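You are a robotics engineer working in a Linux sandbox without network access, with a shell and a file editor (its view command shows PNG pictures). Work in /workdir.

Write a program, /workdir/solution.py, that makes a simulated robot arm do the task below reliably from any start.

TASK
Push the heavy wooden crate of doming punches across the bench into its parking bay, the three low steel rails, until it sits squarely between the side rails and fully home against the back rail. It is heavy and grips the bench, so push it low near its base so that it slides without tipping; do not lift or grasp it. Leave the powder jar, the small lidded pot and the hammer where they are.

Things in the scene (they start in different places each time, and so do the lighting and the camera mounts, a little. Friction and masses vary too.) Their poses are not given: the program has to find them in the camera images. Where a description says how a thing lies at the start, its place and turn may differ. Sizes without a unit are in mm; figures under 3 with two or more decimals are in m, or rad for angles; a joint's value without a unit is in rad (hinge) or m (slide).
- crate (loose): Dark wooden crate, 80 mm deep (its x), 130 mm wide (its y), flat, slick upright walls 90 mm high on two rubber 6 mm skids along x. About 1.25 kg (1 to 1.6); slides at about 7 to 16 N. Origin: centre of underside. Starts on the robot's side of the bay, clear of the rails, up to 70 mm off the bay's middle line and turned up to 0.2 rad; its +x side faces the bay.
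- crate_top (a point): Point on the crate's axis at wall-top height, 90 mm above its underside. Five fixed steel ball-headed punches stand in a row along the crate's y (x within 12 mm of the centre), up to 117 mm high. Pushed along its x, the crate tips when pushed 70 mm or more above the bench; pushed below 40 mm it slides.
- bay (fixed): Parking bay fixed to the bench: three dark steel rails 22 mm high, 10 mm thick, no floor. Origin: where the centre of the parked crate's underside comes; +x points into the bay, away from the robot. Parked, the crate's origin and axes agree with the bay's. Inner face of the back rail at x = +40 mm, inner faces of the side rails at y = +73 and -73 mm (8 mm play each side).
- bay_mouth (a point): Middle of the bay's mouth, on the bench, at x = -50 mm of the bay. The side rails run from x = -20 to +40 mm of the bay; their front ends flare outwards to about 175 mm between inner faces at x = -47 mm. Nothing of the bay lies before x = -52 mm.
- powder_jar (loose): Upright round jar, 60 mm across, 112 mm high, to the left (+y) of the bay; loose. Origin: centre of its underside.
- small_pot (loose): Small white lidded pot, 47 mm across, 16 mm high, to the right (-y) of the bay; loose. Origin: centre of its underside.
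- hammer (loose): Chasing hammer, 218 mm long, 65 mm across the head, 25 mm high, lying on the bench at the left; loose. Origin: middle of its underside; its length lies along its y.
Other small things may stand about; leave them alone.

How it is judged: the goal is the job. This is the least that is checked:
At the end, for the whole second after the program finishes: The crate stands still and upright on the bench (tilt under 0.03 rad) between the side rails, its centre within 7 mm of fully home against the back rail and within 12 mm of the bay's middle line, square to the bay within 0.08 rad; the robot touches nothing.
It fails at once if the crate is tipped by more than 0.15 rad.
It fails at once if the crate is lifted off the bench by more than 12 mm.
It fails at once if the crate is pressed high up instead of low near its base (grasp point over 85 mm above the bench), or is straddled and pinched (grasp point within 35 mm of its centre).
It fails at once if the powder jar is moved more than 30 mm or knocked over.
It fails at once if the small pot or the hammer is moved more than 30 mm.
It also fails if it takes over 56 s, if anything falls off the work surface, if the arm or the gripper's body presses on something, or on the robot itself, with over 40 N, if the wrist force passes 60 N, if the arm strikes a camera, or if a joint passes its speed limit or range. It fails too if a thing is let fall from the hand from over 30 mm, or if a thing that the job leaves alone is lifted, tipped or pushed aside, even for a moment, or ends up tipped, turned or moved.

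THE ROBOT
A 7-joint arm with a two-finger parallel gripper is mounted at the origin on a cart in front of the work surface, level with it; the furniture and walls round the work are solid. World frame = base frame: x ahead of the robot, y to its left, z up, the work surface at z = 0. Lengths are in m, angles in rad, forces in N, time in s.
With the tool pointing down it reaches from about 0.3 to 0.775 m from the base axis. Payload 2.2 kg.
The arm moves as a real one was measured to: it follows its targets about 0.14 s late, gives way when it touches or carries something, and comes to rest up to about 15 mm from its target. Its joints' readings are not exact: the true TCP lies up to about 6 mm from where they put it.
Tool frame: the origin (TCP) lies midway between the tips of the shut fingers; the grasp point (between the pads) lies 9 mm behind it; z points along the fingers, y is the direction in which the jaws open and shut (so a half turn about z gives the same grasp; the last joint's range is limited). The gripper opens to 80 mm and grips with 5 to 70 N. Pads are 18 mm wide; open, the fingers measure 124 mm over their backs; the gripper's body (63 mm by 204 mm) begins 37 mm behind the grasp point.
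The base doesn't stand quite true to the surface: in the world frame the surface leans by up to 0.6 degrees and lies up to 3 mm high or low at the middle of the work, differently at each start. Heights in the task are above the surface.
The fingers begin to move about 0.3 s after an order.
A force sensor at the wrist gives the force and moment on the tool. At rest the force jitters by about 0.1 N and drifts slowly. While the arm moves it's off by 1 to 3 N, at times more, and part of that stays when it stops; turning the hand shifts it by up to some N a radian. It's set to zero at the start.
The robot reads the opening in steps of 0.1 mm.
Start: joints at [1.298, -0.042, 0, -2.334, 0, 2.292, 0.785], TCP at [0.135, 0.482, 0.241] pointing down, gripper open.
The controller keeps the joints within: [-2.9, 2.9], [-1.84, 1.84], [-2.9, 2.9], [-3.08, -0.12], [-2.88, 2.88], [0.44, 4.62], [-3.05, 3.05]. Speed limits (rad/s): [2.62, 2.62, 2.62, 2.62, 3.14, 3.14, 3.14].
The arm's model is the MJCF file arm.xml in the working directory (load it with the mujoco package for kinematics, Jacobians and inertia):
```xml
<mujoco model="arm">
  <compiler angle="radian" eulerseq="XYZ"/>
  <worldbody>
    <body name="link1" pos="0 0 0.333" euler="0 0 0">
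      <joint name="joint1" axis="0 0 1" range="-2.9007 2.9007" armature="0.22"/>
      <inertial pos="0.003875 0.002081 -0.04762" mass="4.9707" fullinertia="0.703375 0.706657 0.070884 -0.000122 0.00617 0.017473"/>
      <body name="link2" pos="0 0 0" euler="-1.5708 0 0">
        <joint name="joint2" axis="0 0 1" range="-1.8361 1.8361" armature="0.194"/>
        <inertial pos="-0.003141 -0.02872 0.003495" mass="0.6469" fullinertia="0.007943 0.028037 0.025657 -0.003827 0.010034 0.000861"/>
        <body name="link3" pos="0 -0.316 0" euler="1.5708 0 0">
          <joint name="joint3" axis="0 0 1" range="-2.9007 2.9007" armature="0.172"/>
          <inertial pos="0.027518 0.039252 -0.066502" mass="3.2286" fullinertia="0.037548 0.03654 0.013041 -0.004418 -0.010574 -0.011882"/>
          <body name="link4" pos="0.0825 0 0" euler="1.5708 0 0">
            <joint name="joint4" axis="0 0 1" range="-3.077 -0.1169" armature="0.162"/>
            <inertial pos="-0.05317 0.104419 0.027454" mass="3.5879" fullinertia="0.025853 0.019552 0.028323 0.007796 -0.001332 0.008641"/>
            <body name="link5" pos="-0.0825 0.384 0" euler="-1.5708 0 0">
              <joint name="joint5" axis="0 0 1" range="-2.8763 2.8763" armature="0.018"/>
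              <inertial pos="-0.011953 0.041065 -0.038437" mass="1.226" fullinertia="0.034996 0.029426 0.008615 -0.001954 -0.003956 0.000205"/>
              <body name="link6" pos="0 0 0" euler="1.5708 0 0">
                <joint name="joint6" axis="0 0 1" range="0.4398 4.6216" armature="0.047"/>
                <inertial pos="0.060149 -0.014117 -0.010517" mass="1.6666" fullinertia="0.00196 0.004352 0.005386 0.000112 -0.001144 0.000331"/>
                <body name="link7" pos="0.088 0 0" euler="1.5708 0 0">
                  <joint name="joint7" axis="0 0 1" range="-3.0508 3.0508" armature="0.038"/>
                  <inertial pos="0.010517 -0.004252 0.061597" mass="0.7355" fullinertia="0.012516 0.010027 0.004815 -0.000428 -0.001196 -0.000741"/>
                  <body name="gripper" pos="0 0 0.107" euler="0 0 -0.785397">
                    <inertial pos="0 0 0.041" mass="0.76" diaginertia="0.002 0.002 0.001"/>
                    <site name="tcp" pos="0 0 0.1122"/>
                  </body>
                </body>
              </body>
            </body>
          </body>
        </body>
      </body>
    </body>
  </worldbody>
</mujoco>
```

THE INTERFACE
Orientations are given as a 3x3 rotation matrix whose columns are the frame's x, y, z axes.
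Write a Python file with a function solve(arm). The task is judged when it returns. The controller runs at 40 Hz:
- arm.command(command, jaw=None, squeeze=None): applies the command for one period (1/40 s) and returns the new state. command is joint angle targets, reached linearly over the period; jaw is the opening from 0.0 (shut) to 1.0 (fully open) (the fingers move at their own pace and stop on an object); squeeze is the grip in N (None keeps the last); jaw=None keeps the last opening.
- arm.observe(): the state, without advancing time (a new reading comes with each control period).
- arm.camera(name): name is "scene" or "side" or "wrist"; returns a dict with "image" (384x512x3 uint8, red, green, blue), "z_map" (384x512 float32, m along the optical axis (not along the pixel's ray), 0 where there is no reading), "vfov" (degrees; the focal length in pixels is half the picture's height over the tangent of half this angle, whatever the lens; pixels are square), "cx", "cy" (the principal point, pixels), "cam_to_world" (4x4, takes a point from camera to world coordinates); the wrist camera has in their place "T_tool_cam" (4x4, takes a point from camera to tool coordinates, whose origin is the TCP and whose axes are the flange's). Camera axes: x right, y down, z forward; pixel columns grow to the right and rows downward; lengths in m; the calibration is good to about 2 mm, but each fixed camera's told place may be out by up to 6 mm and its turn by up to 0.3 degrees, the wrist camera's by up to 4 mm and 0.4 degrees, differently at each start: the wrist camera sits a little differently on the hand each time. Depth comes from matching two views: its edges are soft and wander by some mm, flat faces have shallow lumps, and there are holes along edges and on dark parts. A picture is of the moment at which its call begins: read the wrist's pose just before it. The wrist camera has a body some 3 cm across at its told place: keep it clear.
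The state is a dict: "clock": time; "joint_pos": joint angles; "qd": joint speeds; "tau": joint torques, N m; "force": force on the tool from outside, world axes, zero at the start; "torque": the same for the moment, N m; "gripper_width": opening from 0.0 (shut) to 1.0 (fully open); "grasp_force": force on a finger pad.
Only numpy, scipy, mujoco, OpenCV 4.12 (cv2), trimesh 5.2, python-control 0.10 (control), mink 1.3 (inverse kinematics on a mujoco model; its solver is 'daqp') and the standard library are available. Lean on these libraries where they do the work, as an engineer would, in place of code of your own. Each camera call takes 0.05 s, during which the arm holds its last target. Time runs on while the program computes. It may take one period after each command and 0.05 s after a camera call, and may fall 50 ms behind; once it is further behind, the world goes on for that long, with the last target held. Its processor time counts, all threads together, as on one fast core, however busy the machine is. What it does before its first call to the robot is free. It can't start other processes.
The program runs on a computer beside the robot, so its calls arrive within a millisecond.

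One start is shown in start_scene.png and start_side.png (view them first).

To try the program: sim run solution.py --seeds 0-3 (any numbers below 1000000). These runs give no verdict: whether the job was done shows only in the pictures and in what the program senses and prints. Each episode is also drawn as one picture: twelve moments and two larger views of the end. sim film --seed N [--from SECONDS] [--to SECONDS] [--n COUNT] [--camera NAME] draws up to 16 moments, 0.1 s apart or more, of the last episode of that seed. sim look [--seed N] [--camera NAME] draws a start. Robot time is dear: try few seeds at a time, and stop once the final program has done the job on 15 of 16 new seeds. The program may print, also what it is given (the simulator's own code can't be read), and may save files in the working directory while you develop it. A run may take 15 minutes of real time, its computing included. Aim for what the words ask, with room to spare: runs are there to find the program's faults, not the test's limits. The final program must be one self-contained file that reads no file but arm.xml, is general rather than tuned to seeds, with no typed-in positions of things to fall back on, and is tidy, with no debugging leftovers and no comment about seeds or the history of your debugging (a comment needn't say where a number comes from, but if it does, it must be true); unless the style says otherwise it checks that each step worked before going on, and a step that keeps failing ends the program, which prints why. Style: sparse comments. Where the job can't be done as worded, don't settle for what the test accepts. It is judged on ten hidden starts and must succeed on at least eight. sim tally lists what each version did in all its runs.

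View /workdir/start_scene.png

View /workdir/start_side.png

```bash
cd /workdir; ls -la; sim --help; nproc
```

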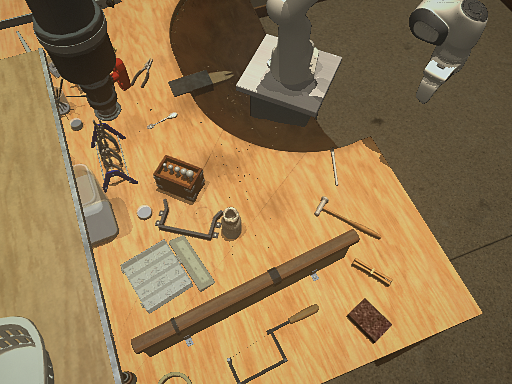

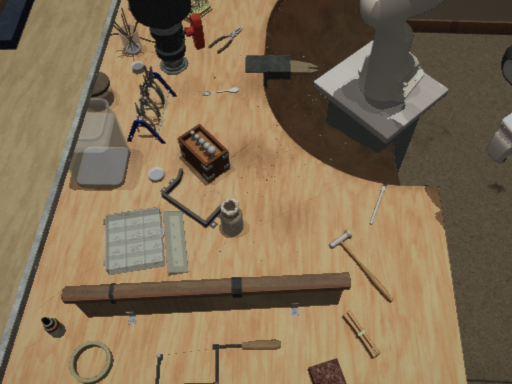

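```text
total 596
drwxr-xr-x  3 agent agent   4096 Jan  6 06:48 .
drwxr-xr-x 23 root  root    4096 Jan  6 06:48 ..
-rw-r--r--  1 agent agent   2535 Jan  1  1970 arm.xml
drwxr-xr-x  2 agent agent   4096 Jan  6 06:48 pics
-rw-r--r--  1 agent agent 341132 Jan  1  1970 start_scene.png
-rw-r--r--  1 agent agent 249665 Jan  1  1970 start_side.png
usage: sim [-h] {run,look,film,tally} ...

positional arguments:
  {run,look,film,tally}

options:
  -h, --help            show this help message and exit
4
```

```bash
cd /workdir; for c in run look film tally; do sim $c --help; done; ls pics; python -c "import matplotlib; print(matplotlib.__version__)"
```

```text
usage: sim run [-h] [--seeds SEEDS] [--film] program

positional arguments:
  program

options:
  -h, --help     show this help message and exit
  --seeds SEEDS
  --film
usage: sim look [-h] [--seed SEED] [--camera CAMERA]

options:
  -h, --help       show this help message and exit
  --seed SEED
  --camera CAMERA
usage: sim film [-h] [--seed SEED] [--from START] [--to STOP] [--n N]
                [--camera CAMERA]

options:
  -h, --help       show this help message and exit
  --seed SEED
  --from START
  --to STOP
  --n N
  --camera CAMERA
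usage: sim tally [-h] [program]

positional arguments:
  program

options:
  -h, --help  show this help message and exit
3.11.2
```

```bash
cd /workdir; mkdir -p data; cat > grab.py <<'E'
import numpy as np, pickle, time, os
def solve(arm):
    d={n:arm.camera(n) for n in ("scene","side","wrist")}
    d['s']=arm.observe()
    k=len(os.listdir('data'))
    pickle.dump(d,open(f'data/g_{int(time.time()*1000)}.pkl','wb'))
    for n in ("scene","side","wrist"): print({k:v for k,v in d[n].items() if k not in('image','z_map')})
    print(d['s'])
E
sim run grab.py --seeds 0-3; ls data pics
```

```text
seed 0: ran (1.45 s)
  peaks (forces smoothed over 0.04 s; joint_speed as a share of its limit): {'wrist_N': 0.04, 'joint_speed': 0.0}
  printed:
    {'vfov': 46.62636881483937, 'cx': 251.57264523232436, 'cy': 199.52948968670404, 'cam_to_world': array([[-0.37821643,  0.80403681, -0.45877788,  1.18473586],
           [ 0.92571466,  0.32734059, -0.1894743 ,  0.34703025],
           [-0.00216769, -0.4963597 , -0.86811425,  1.2535639 ],
           [ 0.        ,  0.        ,  0.        ,  1.        ]])}
    {'vfov': 41.48333072335922, 'cx': 264.63827581573486, 'cy': 193.46182076741948, 'cam_to_world': array([[-7.51811598e-01,  5.60208978e-01, -3.47771796e-01,
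             1.03708964e+00],
           [ 6.59377561e-01,  6.38145510e-01, -3.97481498e-01,
             6.11573588e-01],
           [-7.43693884e-04, -5.28144118e-01, -8.49154425e-01,
             1.20443150e+00],
           [ 0.00000000e+00,  0.00000000e+00,  0.00000000e+00,
             1.00000000e+00]])}
    {'vfov': 54.02394529312821, 'cx': 261.5069389398262, 'cy': 188.21015194703256, 'T_tool_cam': array([[-1.56710900e-04, -9.27242661e-01, -3.74460977e-01,
             8.27513984e-02],
           [ 9.99999684e-01,  1.46746918e-04, -7.81872802e-04,
             1.68462993e-03],
           [ 7.79936812e-04, -3.74460981e-01,  9.27242345e-01,
            -9.28803495e-02],
           [ 0.00000000e+00,  0.00000000e+00,  0.00000000e+00,
             1.00000000e+00]])}
    {'clock': 0.15, 'joint_pos': array([ 1.29784140e+00, -4.14524706e-02, -9.58703167e-04, -2.33370145e+00,
           -7.21585428e-06,  2.29236379e+00,  7.85421489e-01]), 'qd': array([-0.00272404, -0.00115336,  0.00036335, -0.00061402,  0.00124757,
           -0.00125665,  0.00147618]), 'tau': array([  0.07295211, -26.80181655,   0.08789656,  20.64602294,
             0.46904264,   2.2731877 ,  -0.03696106]), 'force': array([-0.00946069,  0.03993418, -0.02982924]), 'torque': array([-0.00891159, -0.02598262,  0.01085747]), 'grasp_force': 0.0, 'gripper_width': 0.9996273291925466}
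seed 1: ran (1.45 s)
  peaks (forces smoothed over 0.04 s; joint_speed as a share of its limit): {'wrist_N': 0.05, 'joint_speed': 0.0}
  printed:
    {'vfov': 46.62636881483937, 'cx': 251.57264523232436, 'cy': 199.52948968670404, 'cam_to_world': array([[-0.40309832,  0.80048354, -0.44355139,  1.21103784],
           [ 0.91514485,  0.35504745, -0.19092198,  0.37307374],
           [ 0.00465189, -0.4828741 , -0.87567743,  1.24689499],
           [ 0.        ,  0.        ,  0.        ,  1.        ]])}
    {'vfov': 41.48333072335922, 'cx': 264.63827581573486, 'cy': 193.46182076741948, 'cam_to_world': array([[-7.46595567e-01,  5.61351924e-01, -3.57042121e-01,
             1.06457077e+00],
           [ 6.65277476e-01,  6.30747344e-01, -3.99454212e-01,
             6.23930563e-01],
           [ 9.68978757e-04, -5.35762825e-01, -8.44367963e-01,
             1.21787341e+00],
           [ 0.00000000e+00,  0.00000000e+00,  0.00000000e+00,
             1.00000000e+00]])}
    {'vfov': 54.02394529312821, 'cx': 261.5069389398262, 'cy': 188.21015194703256, 'T_tool_cam': array([[-1.56710900e-04, -9.27242661e-01, -3.74460977e-01,
             8.27509865e-02],
           [ 9.99999684e-01,  1.46746918e-04, -7.81872802e-04,
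             1.68762510e-03],
           [ 7.79936812e-04, -3.74460981e-01,  9.27242345e-01,
            -9.28795896e-02],
           [ 0.00000000e+00,  0.00000000e+00,  0.00000000e+00,
             1.00000000e+00]])}
    {'clock': 0.15, 'joint_pos': array([ 1.29786386e+00, -4.14987988e-02, -9.60282418e-04, -2.33371620e+00,
           -1.14881574e-05,  2.29232743e+00,  7.85446027e-01]), 'qd': array([-0.00150839,  0.00048598,  0.00082833,  0.00250188, -0.00144344,
            0.00320046,  0.000403  ]), 'tau': array([ -0.09622887, -26.61297866,  -0.0925502 ,  20.74393911,
             0.47211688,   2.27827925,  -0.04294467]), 'force': array([ 0.05750136,  0.03397776, -0.00747435]), 'torque': array([-0.00771386,  0.00836698, -0.01205223]), 'grasp_force': 0.0, 'gripper_width': 0.9996273291925466}
seed 2: ran (1.45 s)
  peaks (forces smoothed over 0.04 s; joint_speed as a share of its limit): {'wrist_N': 0.02, 'joint_speed': 0.0}
  printed:
    {'vfov': 46.62636881483937, 'cx': 251.57264523232436, 'cy': 199.52948968670404, 'cam_to_world': array([[-0.41613408,  0.79624336, -0.43912293,  1.17763552],
           [ 0.9092131 ,  0.3711576 , -0.18860956,  0.34496657],
           [ 0.0128047 , -0.47774319, -0.87840622,  1.26035787],
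           [ 0.        ,  0.        ,  0.        ,  1.        ]])}
    {'vfov': 41.48333072335922, 'cx': 264.63827581573486, 'cy': 193.46182076741948, 'cam_to_world': array([[-0.73055773,  0.59041018, -0.34307612,  1.05739705],
           [ 0.68281466,  0.62644635, -0.37593763,  0.60974997],
           [-0.00703862, -0.50890155, -0.86079595,  1.22104469],
           [ 0.        ,  0.        ,  0.        ,  1.        ]])}
    {'vfov': 54.02394529312821, 'cx': 261.5069389398262, 'cy': 188.21015194703256, 'T_tool_cam': array([[-1.56710900e-04, -9.27242661e-01, -3.74460977e-01,
             8.27533054e-02],
           [ 9.99999684e-01,  1.46746918e-04, -7.81872802e-04,
             1.68886710e-03],
           [ 7.79936812e-04, -3.74460981e-01,  9.27242345e-01,
            -9.28772731e-02],
           [ 0.00000000e+00,  0.00000000e+00,  0.00000000e+00,
             1.00000000e+00]])}
    {'clock': 0.15, 'joint_pos': array([ 1.29787993e+00, -4.14931054e-02, -9.79550382e-04, -2.33373430e+00,
            6.38053873e-06,  2.29235782e+00,  7.85369951e-01]), 'qd': array([-0.00048082,  0.00063983,  0.00103809,  0.0002311 ,  0.00028286,
           -0.00079977,  0.00045905]), 'tau': array([  0.12054039, -26.84187415,   0.12577507,  20.63171398,
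             0.46716499,   2.26117305,  -0.03483399]), 'force': array([-0.05357963,  0.01027211,  0.02702406]), 'torque': array([0.00907712, 0.01168093, 0.0066993 ]), 'grasp_force': 0.0, 'gripper_width': 0.9996273291925466}
seed 3: ran (1.45 s)
  peaks (forces smoothed over 0.04 s; joint_speed as a share of its limit): {'wrist_N': 0.02, 'joint_speed': 0.0}
  printed:
    {'vfov': 46.62636881483937, 'cx': 251.57264523232436, 'cy': 199.52948968670404, 'cam_to_world': array([[-0.40111517,  0.8034404 , -0.4399888 ,  1.17685297],
           [ 0.91600408,  0.35525014, -0.18637025,  0.3617398 ],
           [ 0.00656869, -0.47778747, -0.8784509 ,  1.26675232],
           [ 0.        ,  0.        ,  0.        ,  1.        ]])}
    {'vfov': 41.48333072335922, 'cx': 264.63827581573486, 'cy': 193.46182076741948, 'cam_to_world': array([[-0.76345144,  0.5578502 , -0.32549202,  1.02442758],
           [ 0.64585067,  0.66278232, -0.3789413 ,  0.61225247],
           [ 0.00433788, -0.49952251, -0.86629004,  1.21745872],
           [ 0.        ,  0.        ,  0.        ,  1.        ]])}
    {'vfov': 54.02394529312821, 'cx': 261.5069389398262, 'cy': 188.21015194703256, 'T_tool_cam': array([[-1.56710900e-04, -9.27242661e-01, -3.74460977e-01,
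             8.27513582e-02],
           [ 9.99999684e-01,  1.46746918e-04, -7.81872802e-04,
             1.68569550e-03],
           [ 7.79936812e-04, -3.74460981e-01,  9.27242345e-01,
            -9.28799959e-02],
           [ 0.00000000e+00,  0.00000000e+00,  0.00000000e+00,
             1.00000000e+00]])}
    {'clock': 0.15, 'joint_pos': array([ 1.29793457e+00, -4.14845489e-02, -9.45642166e-04, -2.33372000e+00,
           -1.76918277e-05,  2.29233221e+00,  7.85387838e-01]), 'qd': array([-2.81302316e-04, -6.70562069e-04,  2.70435121e-03,  1.63437735e-03,
           -4.91634630e-04, -9.91788186e-04,  2.62935222e-05]), 'tau': array([  0.35924268, -26.80932437,   0.37060659,  20.64626583,
             0.46925456,   2.270086  ,  -0.0364788 ]), 'force': array([ 0.01847243, -0.02282728, -0.06956814]), 'torque': array([-0.0153337 ,  0.00656727,  0.00272694]), 'grasp_force': 0.0, 'gripper_width': 0.9996273291925466}
4 run
data:
g_1799218150995.pkl
g_1799218151092.pkl
g_1799218151226.pkl
g_1799218151249.pkl

pics:
```

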